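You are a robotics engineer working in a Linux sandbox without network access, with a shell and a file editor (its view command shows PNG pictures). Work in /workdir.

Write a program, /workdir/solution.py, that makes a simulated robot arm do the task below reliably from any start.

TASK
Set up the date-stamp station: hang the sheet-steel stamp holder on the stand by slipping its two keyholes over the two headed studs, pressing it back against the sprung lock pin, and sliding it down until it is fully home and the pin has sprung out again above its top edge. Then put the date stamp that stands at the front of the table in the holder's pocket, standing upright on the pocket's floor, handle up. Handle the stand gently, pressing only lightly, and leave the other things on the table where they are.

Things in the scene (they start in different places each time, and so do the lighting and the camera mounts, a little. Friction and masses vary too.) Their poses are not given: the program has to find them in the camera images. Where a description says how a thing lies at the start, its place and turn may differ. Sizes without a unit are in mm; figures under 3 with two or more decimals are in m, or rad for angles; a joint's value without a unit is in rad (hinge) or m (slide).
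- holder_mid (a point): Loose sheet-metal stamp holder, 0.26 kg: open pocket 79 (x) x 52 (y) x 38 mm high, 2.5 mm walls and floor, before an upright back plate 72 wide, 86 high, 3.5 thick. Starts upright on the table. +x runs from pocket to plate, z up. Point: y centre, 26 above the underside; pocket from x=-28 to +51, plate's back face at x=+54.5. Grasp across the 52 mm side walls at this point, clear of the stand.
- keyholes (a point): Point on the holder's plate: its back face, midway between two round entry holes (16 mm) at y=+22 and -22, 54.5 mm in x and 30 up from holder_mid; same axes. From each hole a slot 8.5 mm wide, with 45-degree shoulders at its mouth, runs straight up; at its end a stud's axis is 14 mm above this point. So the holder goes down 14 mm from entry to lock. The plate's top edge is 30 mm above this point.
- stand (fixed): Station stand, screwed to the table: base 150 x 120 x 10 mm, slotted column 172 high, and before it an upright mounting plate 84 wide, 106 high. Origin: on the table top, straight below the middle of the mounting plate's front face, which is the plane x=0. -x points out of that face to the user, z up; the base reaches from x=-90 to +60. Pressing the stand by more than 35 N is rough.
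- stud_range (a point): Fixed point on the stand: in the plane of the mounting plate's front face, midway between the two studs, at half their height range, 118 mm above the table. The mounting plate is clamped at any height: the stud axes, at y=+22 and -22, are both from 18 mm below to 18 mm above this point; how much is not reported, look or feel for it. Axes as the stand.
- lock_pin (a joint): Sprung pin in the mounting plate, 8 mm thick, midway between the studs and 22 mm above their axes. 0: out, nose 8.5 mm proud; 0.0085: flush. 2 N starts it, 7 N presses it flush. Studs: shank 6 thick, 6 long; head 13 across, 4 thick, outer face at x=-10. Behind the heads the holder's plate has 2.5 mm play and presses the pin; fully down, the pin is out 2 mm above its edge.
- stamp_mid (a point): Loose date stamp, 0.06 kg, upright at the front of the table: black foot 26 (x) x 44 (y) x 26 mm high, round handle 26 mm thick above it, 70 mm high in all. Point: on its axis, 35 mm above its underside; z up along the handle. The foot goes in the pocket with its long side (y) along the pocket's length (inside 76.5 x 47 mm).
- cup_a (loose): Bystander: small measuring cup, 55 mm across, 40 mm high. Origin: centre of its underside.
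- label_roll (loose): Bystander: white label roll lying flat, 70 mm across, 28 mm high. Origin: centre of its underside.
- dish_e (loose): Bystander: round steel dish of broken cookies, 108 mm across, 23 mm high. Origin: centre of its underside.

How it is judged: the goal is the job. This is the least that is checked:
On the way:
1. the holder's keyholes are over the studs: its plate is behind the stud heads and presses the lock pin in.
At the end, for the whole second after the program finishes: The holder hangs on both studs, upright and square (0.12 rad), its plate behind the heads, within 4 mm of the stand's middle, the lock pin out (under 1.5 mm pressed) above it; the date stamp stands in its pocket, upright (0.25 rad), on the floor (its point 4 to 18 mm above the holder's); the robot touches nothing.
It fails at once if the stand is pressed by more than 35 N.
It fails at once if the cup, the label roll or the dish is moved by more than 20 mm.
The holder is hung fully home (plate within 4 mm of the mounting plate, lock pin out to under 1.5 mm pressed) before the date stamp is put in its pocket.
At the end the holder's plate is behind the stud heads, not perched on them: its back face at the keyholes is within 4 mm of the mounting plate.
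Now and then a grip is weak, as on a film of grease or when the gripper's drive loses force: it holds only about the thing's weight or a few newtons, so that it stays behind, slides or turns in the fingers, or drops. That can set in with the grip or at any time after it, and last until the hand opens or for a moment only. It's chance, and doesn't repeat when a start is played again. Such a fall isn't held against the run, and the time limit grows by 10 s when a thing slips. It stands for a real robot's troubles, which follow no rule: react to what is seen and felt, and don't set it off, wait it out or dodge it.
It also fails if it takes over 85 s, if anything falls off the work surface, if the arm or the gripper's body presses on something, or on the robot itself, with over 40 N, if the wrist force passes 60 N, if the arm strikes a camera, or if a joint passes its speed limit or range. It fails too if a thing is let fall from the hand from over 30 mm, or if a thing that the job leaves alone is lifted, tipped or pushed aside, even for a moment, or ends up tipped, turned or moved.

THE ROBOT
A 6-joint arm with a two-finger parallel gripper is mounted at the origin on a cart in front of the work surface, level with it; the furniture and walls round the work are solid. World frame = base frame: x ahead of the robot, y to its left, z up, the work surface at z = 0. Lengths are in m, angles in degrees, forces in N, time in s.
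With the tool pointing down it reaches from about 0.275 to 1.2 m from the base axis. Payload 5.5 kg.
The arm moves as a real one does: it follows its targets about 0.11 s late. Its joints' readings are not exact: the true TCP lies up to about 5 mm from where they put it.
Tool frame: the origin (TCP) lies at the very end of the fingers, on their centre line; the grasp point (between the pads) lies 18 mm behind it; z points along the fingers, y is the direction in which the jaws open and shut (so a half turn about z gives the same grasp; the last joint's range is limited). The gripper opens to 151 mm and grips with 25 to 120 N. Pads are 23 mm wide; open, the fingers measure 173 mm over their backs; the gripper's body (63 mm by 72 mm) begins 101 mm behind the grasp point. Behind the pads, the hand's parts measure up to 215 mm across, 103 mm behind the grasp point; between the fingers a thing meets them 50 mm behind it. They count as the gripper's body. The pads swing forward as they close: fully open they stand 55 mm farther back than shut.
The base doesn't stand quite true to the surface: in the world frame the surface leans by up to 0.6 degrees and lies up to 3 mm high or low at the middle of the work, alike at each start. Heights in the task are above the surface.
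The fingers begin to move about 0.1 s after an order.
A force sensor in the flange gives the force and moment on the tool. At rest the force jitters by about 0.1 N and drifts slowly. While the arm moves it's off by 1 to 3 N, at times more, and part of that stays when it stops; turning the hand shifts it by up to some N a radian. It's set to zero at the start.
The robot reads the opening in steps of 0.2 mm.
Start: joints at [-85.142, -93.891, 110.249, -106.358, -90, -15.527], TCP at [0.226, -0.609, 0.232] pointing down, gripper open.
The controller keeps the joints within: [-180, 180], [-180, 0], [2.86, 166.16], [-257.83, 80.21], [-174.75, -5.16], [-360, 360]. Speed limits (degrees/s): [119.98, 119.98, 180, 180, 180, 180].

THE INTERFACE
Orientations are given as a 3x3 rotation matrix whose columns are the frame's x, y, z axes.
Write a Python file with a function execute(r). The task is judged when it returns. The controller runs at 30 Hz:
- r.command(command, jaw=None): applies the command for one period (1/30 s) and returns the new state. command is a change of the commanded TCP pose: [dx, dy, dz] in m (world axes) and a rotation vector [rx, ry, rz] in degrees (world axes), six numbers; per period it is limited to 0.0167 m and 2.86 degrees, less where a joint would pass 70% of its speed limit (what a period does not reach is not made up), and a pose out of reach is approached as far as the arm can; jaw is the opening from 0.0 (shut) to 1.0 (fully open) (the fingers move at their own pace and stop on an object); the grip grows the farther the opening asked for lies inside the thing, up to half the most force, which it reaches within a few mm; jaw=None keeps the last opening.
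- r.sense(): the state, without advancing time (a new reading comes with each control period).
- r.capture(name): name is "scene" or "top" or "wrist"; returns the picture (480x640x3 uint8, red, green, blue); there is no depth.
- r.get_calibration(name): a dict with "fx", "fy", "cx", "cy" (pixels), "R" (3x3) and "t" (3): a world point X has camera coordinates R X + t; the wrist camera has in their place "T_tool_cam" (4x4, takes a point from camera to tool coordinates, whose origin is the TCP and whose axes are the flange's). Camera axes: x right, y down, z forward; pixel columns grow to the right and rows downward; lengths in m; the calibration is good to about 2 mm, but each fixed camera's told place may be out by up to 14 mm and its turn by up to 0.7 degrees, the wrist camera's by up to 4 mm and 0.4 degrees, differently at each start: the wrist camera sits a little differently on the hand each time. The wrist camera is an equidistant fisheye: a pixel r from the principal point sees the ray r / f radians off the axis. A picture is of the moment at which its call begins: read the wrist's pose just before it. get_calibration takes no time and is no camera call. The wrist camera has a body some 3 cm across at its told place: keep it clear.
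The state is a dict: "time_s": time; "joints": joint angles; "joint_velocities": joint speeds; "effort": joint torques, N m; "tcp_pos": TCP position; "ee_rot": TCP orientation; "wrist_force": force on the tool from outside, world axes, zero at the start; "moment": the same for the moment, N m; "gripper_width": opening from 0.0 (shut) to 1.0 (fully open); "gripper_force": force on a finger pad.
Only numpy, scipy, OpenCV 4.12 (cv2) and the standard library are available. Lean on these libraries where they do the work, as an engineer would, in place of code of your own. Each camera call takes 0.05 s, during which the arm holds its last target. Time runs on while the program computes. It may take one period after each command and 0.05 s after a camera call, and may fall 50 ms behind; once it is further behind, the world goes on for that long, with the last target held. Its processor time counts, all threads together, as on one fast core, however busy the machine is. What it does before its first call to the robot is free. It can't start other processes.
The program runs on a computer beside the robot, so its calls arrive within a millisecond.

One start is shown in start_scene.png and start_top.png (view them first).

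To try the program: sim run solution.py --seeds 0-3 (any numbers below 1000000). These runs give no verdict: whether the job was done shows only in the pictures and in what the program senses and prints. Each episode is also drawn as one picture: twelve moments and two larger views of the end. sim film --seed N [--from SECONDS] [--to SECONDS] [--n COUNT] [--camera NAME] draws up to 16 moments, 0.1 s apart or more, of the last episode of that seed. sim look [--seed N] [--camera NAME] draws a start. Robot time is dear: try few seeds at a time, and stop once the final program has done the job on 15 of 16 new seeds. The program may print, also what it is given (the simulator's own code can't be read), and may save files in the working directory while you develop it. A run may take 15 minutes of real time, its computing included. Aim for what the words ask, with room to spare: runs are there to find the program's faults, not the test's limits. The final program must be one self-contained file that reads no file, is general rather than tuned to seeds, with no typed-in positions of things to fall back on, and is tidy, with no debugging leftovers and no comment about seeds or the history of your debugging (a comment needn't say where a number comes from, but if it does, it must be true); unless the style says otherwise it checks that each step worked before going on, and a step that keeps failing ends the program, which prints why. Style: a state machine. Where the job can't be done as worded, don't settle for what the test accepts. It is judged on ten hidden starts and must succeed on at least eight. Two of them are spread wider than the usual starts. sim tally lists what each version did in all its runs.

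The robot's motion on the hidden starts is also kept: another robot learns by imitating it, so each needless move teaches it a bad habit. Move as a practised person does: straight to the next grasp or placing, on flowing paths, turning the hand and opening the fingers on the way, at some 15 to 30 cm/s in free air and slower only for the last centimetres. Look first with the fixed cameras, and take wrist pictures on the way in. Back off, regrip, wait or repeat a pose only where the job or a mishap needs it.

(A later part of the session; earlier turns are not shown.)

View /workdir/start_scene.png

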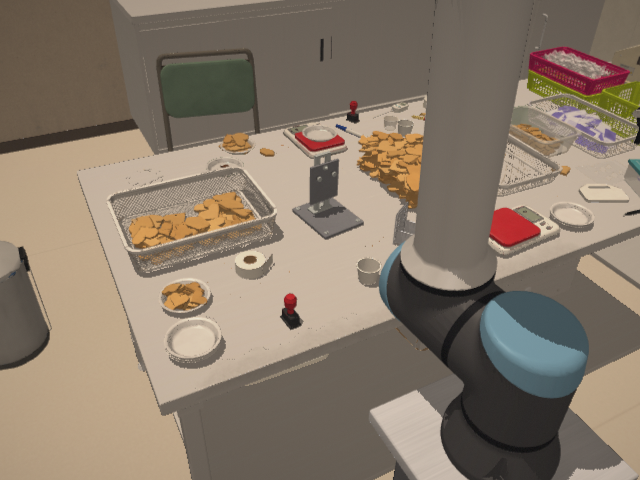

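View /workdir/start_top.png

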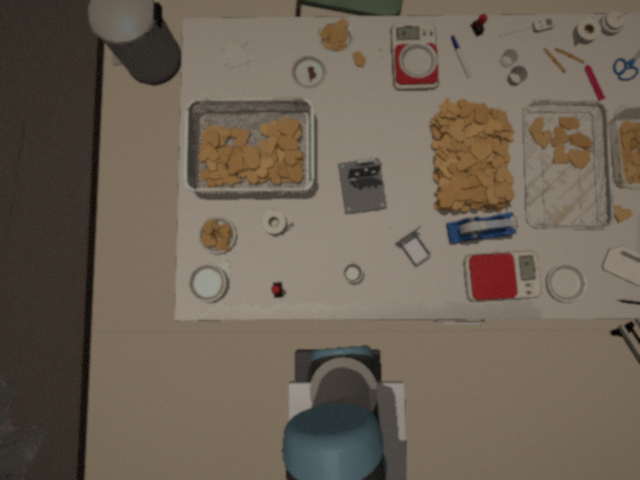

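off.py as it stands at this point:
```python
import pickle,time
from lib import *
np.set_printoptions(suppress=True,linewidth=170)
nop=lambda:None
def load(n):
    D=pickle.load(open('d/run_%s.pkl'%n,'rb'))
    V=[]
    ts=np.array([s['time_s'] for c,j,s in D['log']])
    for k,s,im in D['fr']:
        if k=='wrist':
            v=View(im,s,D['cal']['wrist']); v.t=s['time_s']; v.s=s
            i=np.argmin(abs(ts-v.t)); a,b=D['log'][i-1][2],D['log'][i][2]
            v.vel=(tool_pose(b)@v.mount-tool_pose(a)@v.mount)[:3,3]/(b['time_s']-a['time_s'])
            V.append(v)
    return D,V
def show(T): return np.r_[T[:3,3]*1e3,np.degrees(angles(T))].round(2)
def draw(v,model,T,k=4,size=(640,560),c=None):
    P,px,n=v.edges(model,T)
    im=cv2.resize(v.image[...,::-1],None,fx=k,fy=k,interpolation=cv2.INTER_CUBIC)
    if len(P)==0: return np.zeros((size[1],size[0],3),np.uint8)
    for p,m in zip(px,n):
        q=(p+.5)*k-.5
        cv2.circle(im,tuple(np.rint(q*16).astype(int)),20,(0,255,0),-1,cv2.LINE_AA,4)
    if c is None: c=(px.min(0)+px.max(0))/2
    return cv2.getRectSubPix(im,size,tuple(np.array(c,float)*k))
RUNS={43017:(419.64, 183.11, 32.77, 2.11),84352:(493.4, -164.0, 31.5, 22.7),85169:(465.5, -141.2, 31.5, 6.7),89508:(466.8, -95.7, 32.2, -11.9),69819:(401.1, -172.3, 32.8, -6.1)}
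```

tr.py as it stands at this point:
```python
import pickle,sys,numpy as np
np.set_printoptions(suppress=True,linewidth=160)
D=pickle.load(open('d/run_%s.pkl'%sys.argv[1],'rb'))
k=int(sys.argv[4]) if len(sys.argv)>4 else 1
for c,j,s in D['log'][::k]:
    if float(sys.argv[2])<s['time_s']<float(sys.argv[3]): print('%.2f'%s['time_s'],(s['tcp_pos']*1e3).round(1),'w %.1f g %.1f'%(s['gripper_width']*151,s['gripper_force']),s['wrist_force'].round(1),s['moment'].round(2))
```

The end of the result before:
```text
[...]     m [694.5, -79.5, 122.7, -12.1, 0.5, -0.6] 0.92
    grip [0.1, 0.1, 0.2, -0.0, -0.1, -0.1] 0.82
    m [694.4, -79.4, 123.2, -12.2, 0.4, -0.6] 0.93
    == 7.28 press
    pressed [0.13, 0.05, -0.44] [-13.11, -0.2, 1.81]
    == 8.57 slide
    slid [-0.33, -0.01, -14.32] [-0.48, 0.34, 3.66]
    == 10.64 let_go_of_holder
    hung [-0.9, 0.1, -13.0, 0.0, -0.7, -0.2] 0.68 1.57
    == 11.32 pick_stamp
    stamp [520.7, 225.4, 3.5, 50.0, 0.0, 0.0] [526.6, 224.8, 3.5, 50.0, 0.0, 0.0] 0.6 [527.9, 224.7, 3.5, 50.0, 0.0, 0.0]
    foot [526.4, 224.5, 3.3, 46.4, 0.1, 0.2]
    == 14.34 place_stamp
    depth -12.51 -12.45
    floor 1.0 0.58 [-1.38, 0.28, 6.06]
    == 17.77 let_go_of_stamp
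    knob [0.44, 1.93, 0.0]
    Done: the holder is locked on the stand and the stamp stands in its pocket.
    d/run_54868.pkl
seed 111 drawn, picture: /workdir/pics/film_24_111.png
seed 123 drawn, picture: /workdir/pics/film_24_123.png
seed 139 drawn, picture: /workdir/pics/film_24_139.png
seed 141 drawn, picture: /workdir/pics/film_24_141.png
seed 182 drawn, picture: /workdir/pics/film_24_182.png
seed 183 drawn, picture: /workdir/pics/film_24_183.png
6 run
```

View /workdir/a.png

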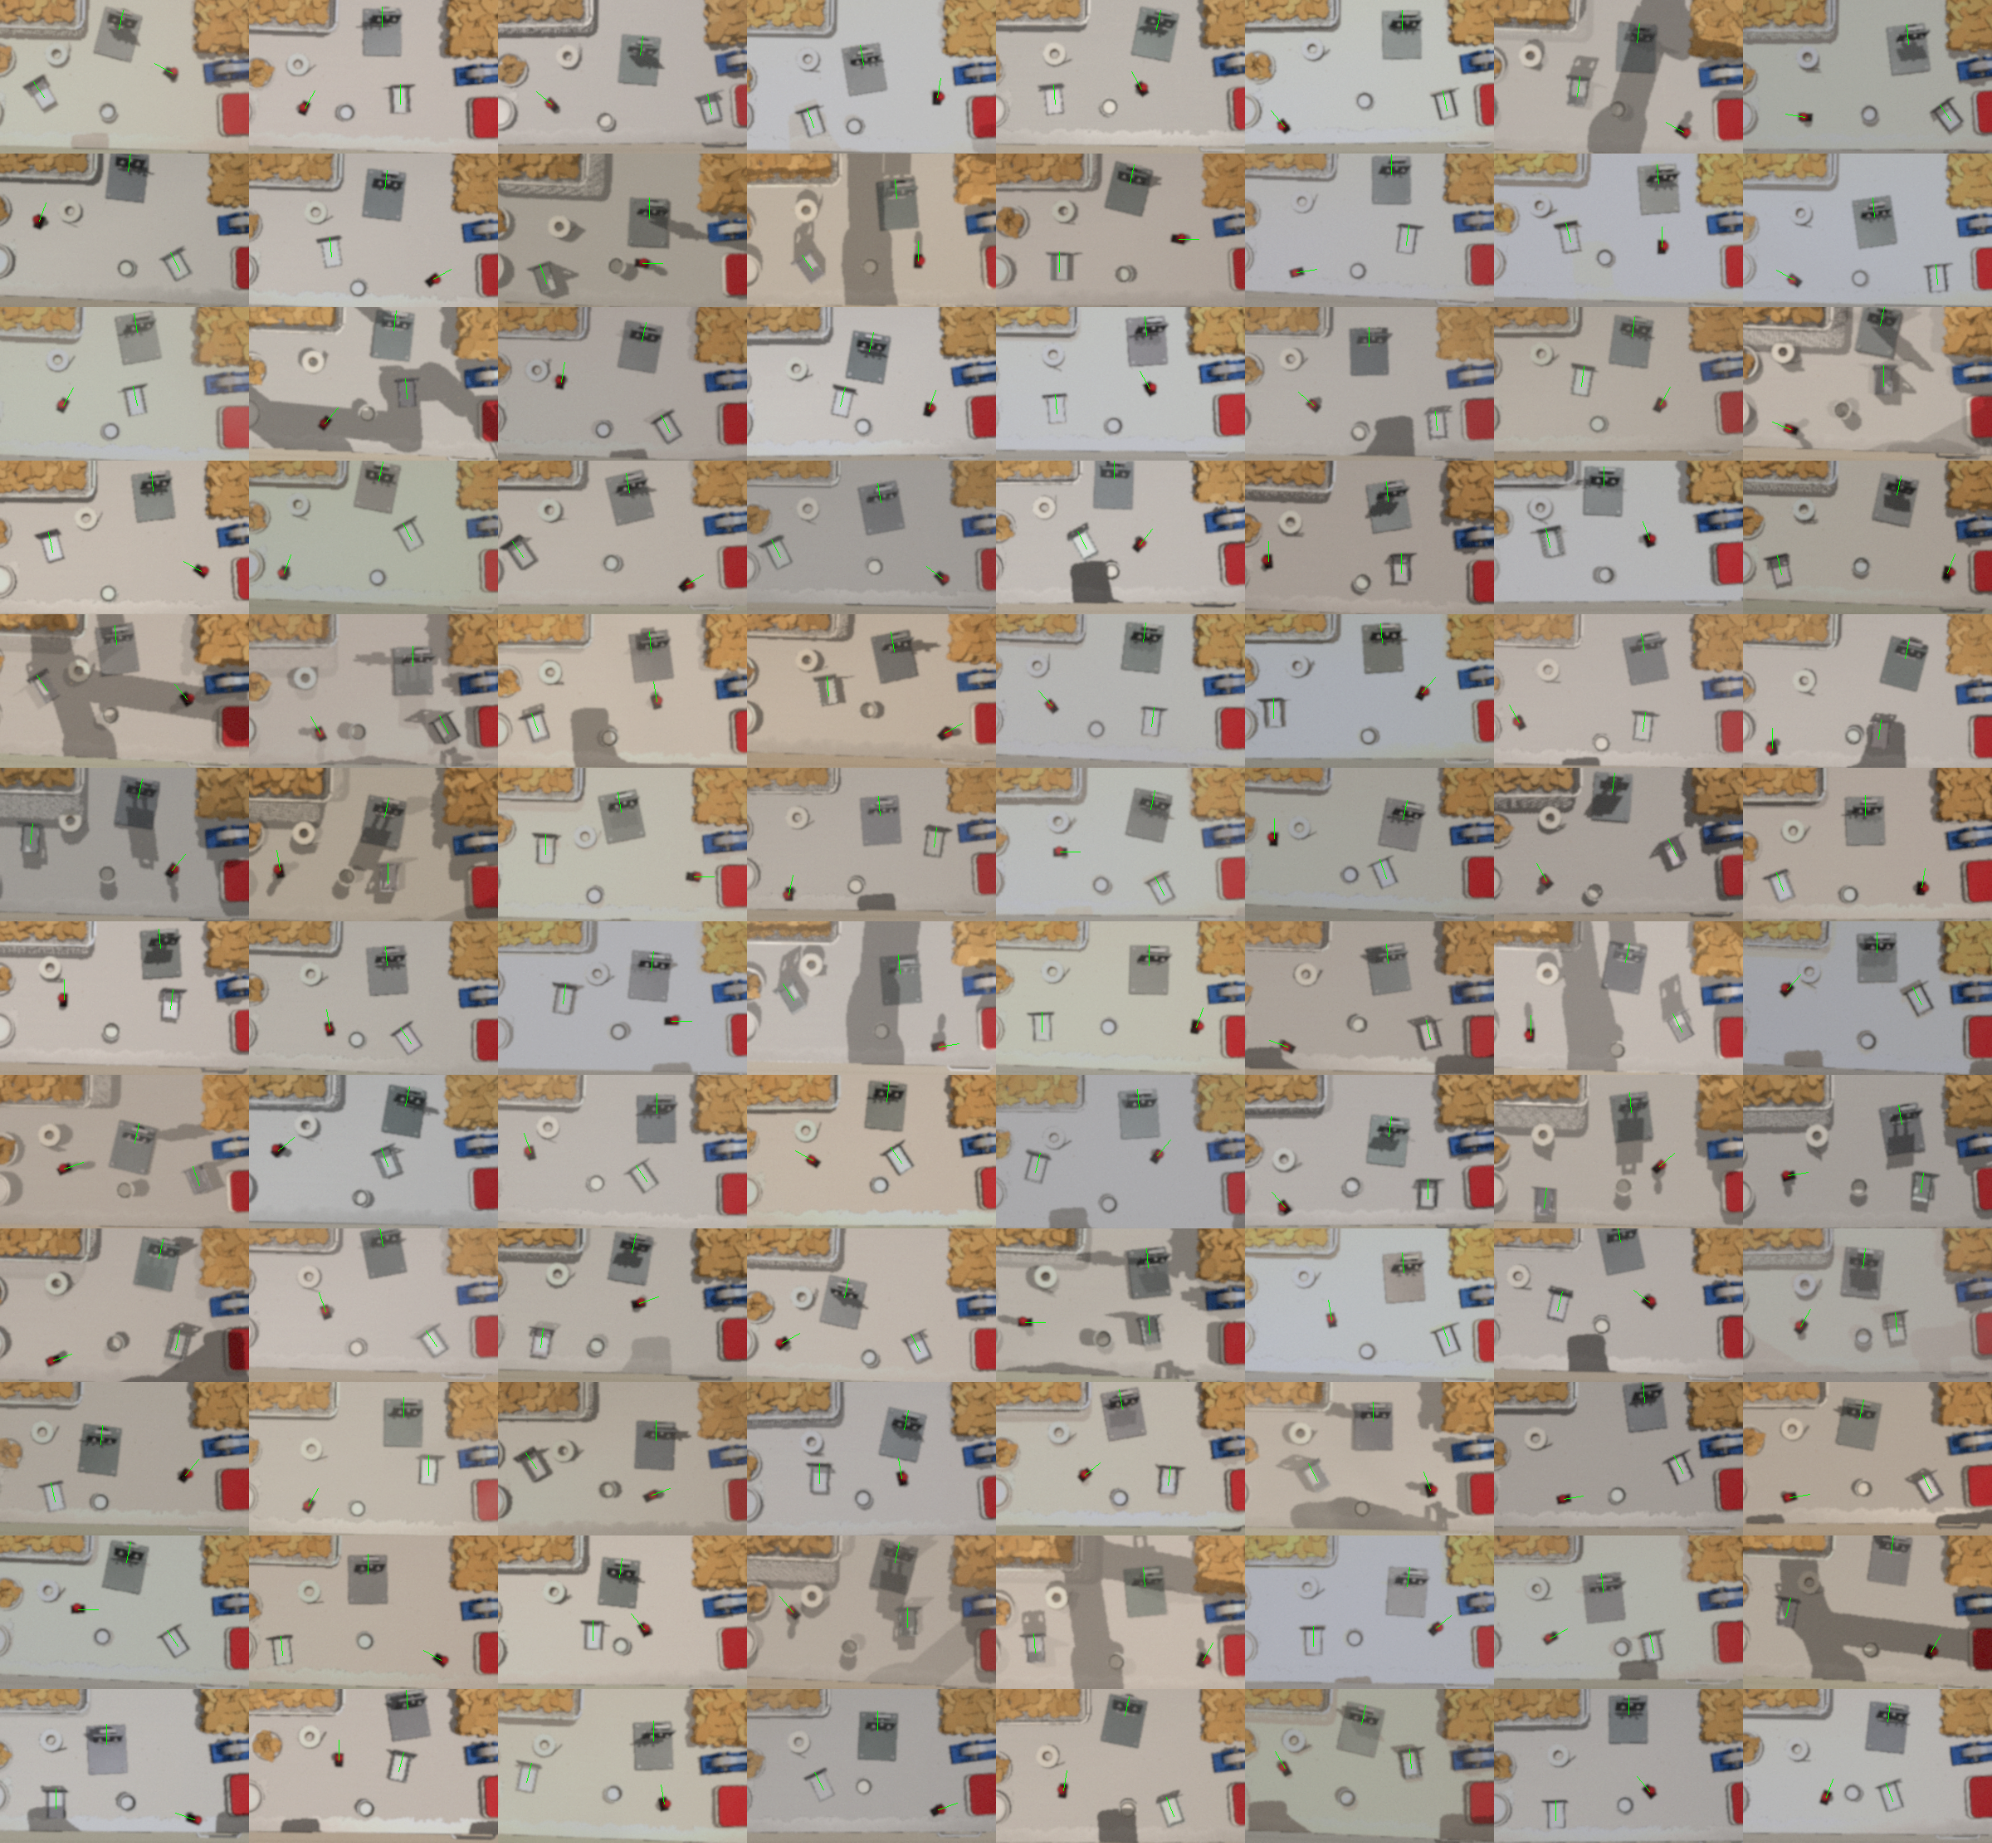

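```bash
cd /workdir; cat > t10.py <<'E'
from off import *
A=[]
for n in (62388,87950,37407,54868):
    D,V=load(n); row=[]
    for i in (2,4):
        im=V[i].image[60:340,210:450,::-1]; row.append(cv2.resize(im,None,fx=2,fy=2,interpolation=cv2.INTER_CUBIC))
        l=np.log(cv2.GaussianBlur(im.astype(np.float32),(0,0),.8)+4); c=l-l.mean(2,keepdims=True); c-=np.median(c.reshape(-1,3),0)
        row.append(cv2.resize(np.clip(128+c*1200,0,255).astype('uint8'),None,fx=2,fy=2))
    A.append(np.hstack(row))
cv2.imwrite('a.png',np.vstack(A))
E
python3 t10.py; python3 tr.py 37407 14.2 16.5 2
```

View /workdir/a.png

```text
14.24 [473.7 239.1  44.7] w 36.3 g 0.0 [ 2.  -6.3 -0.4] [ 0.   -0.04  0.17]
14.31 [473.8 239.1  44.7] w 25.7 g 2.3 [ 1.8 -5.8  0.3] [-0.09 -0.05  0.16]
14.38 [474.3 239.1  45.2] w 22.8 g 60.0 [ 1.8 -6.   6.4] [-0.07  0.17  0.16]
14.44 [474.3 239.1  45.2] w 22.8 g 60.1 [ 1.6 -6.   6.3] [-0.07  0.11  0.15]
14.56 [474.3 239.1  45.2] w 22.8 g 60.0 [ 2.9 -5.9  3.3] [-0.   -0.27  0.17]
14.62 [473.8 239.1  45.6] w 22.8 g 60.3 [ 1.9 -6.  -2.1] [-0.02 -0.01  0.16]
14.69 [473.4 239.   48. ] w 22.8 g 60.3 [ 2.2 -5.3 -2.3] [-0.01 -0.02  0.16]
14.76 [473.4 239.   53.7] w 22.8 g 60.3 [ 2.1 -6.1 -3. ] [-0.03 -0.03  0.17]
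14.82 [473.5 239.   62.7] w 23.2 g 49.0 [ 2.4 -6.8 -1.9] [-0.01 -0.02  0.16]
14.89 [473.7 239.   74. ] w 25.4 g 7.6 [ 3.4 -6.4 -2.4] [-0.01 -0.04  0.17]
14.96 [474.2 238.9  85.9] w 25.4 g 5.7 [ 2.5 -5.5 -0.6] [ 0.04 -0.03  0.17]
15.03 [474.7 238.2  96.6] w 21.9 g 62.6 [ 1.9 -4.9 -0.5] [ 0.1  -0.    0.17]
15.09 [475.7 236.2 104.9] w 21.9 g 62.6 [ 1.8 -4.8 -0.3] [0.14 0.03 0.15]
15.16 [477.4 232.  110.6] w 21.9 g 62.6 [ 1.5 -4.9 -1.1] [0.21 0.05 0.17]
15.22 [480.1 225.2 114.4] w 21.9 g 62.6 [ 1.  -4.9 -0.5] [0.19 0.05 0.16]
15.29 [483.7 215.7 117.9] w 21.9 g 62.6 [ 1.7 -4.9 -1.2] [0.18 0.05 0.16]
15.36 [488.5 203.7 121.7] w 21.9 g 62.6 [ 2.5 -5.4 -0.6] [0.15 0.03 0.16]
15.43 [494.2 189.6 125.9] w 21.9 g 62.6 [ 2.2 -4.6 -2.1] [0.1  0.02 0.15]
15.49 [500.6 174.1 130.3] w 21.9 g 62.6 [ 1.  -5.9 -1.8] [ 0.06 -0.02  0.16]
15.56 [507.1 158.  134.7] w 21.9 g 62.6 [ 1.4 -5.6  0.2] [ 0.01 -0.02  0.16]
15.62 [513.7 141.8 138.7] w 21.9 g 62.6 [ 2.1 -6.5 -1.5] [ 0.01 -0.06  0.16]
15.69 [520.2 125.4 142.5] w 21.9 g 62.6 [ 1.9 -5.3 -0.5] [ 0.01 -0.05  0.13]
15.76 [526.8 109.1 145.9] w 21.9 g 62.6 [ 2.1 -5.8 -1.2] [ 0.01 -0.04  0.15]
15.82 [533.4  92.8 149.1] w 21.9 g 62.6 [ 1.  -5.7  0.5] [ 0.01 -0.04  0.17]
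15.89 [540.   76.5 151.9] w 21.9 g 62.7 [ 0.3 -4.9 -2. ] [-0.   -0.05  0.14]
15.96 [546.5  60.1 154.5] w 21.9 g 62.7 [ 0.3 -5.6 -0.8] [ 0.   -0.05  0.14]
16.02 [553.1  43.8 156.8] w 21.9 g 62.7 [ 0.4 -5.9 -1.7] [ 0.01 -0.05  0.14]
16.09 [559.7  27.5 158.8] w 21.9 g 62.7 [ 1.3 -6.6  0.2] [ 0.01 -0.04  0.15]
16.16 [566.2  11.2 160.4] w 21.9 g 62.7 [-0.4 -5.7 -0.2] [ 0.   -0.06  0.15]
16.23 [572.8  -5.1 161.8] w 21.9 g 62.7 [ 0.7 -4.  -1.5] [-0.04 -0.08  0.14]
16.29 [579.  -20.7 162.8] w 21.9 g 62.7 [-0.  -4.1 -0.5] [-0.09 -0.09  0.13]
16.36 [584.7 -34.9 163.5] w 21.9 g 62.7 [ 1.5 -4.4 -0.7] [-0.15 -0.11  0.12]
16.48 [591.3 -51.5 164.1] w 21.9 g 62.7 [ 0.4 -4.6 -0.8] [ 0.09 -0.04  0.13]
```

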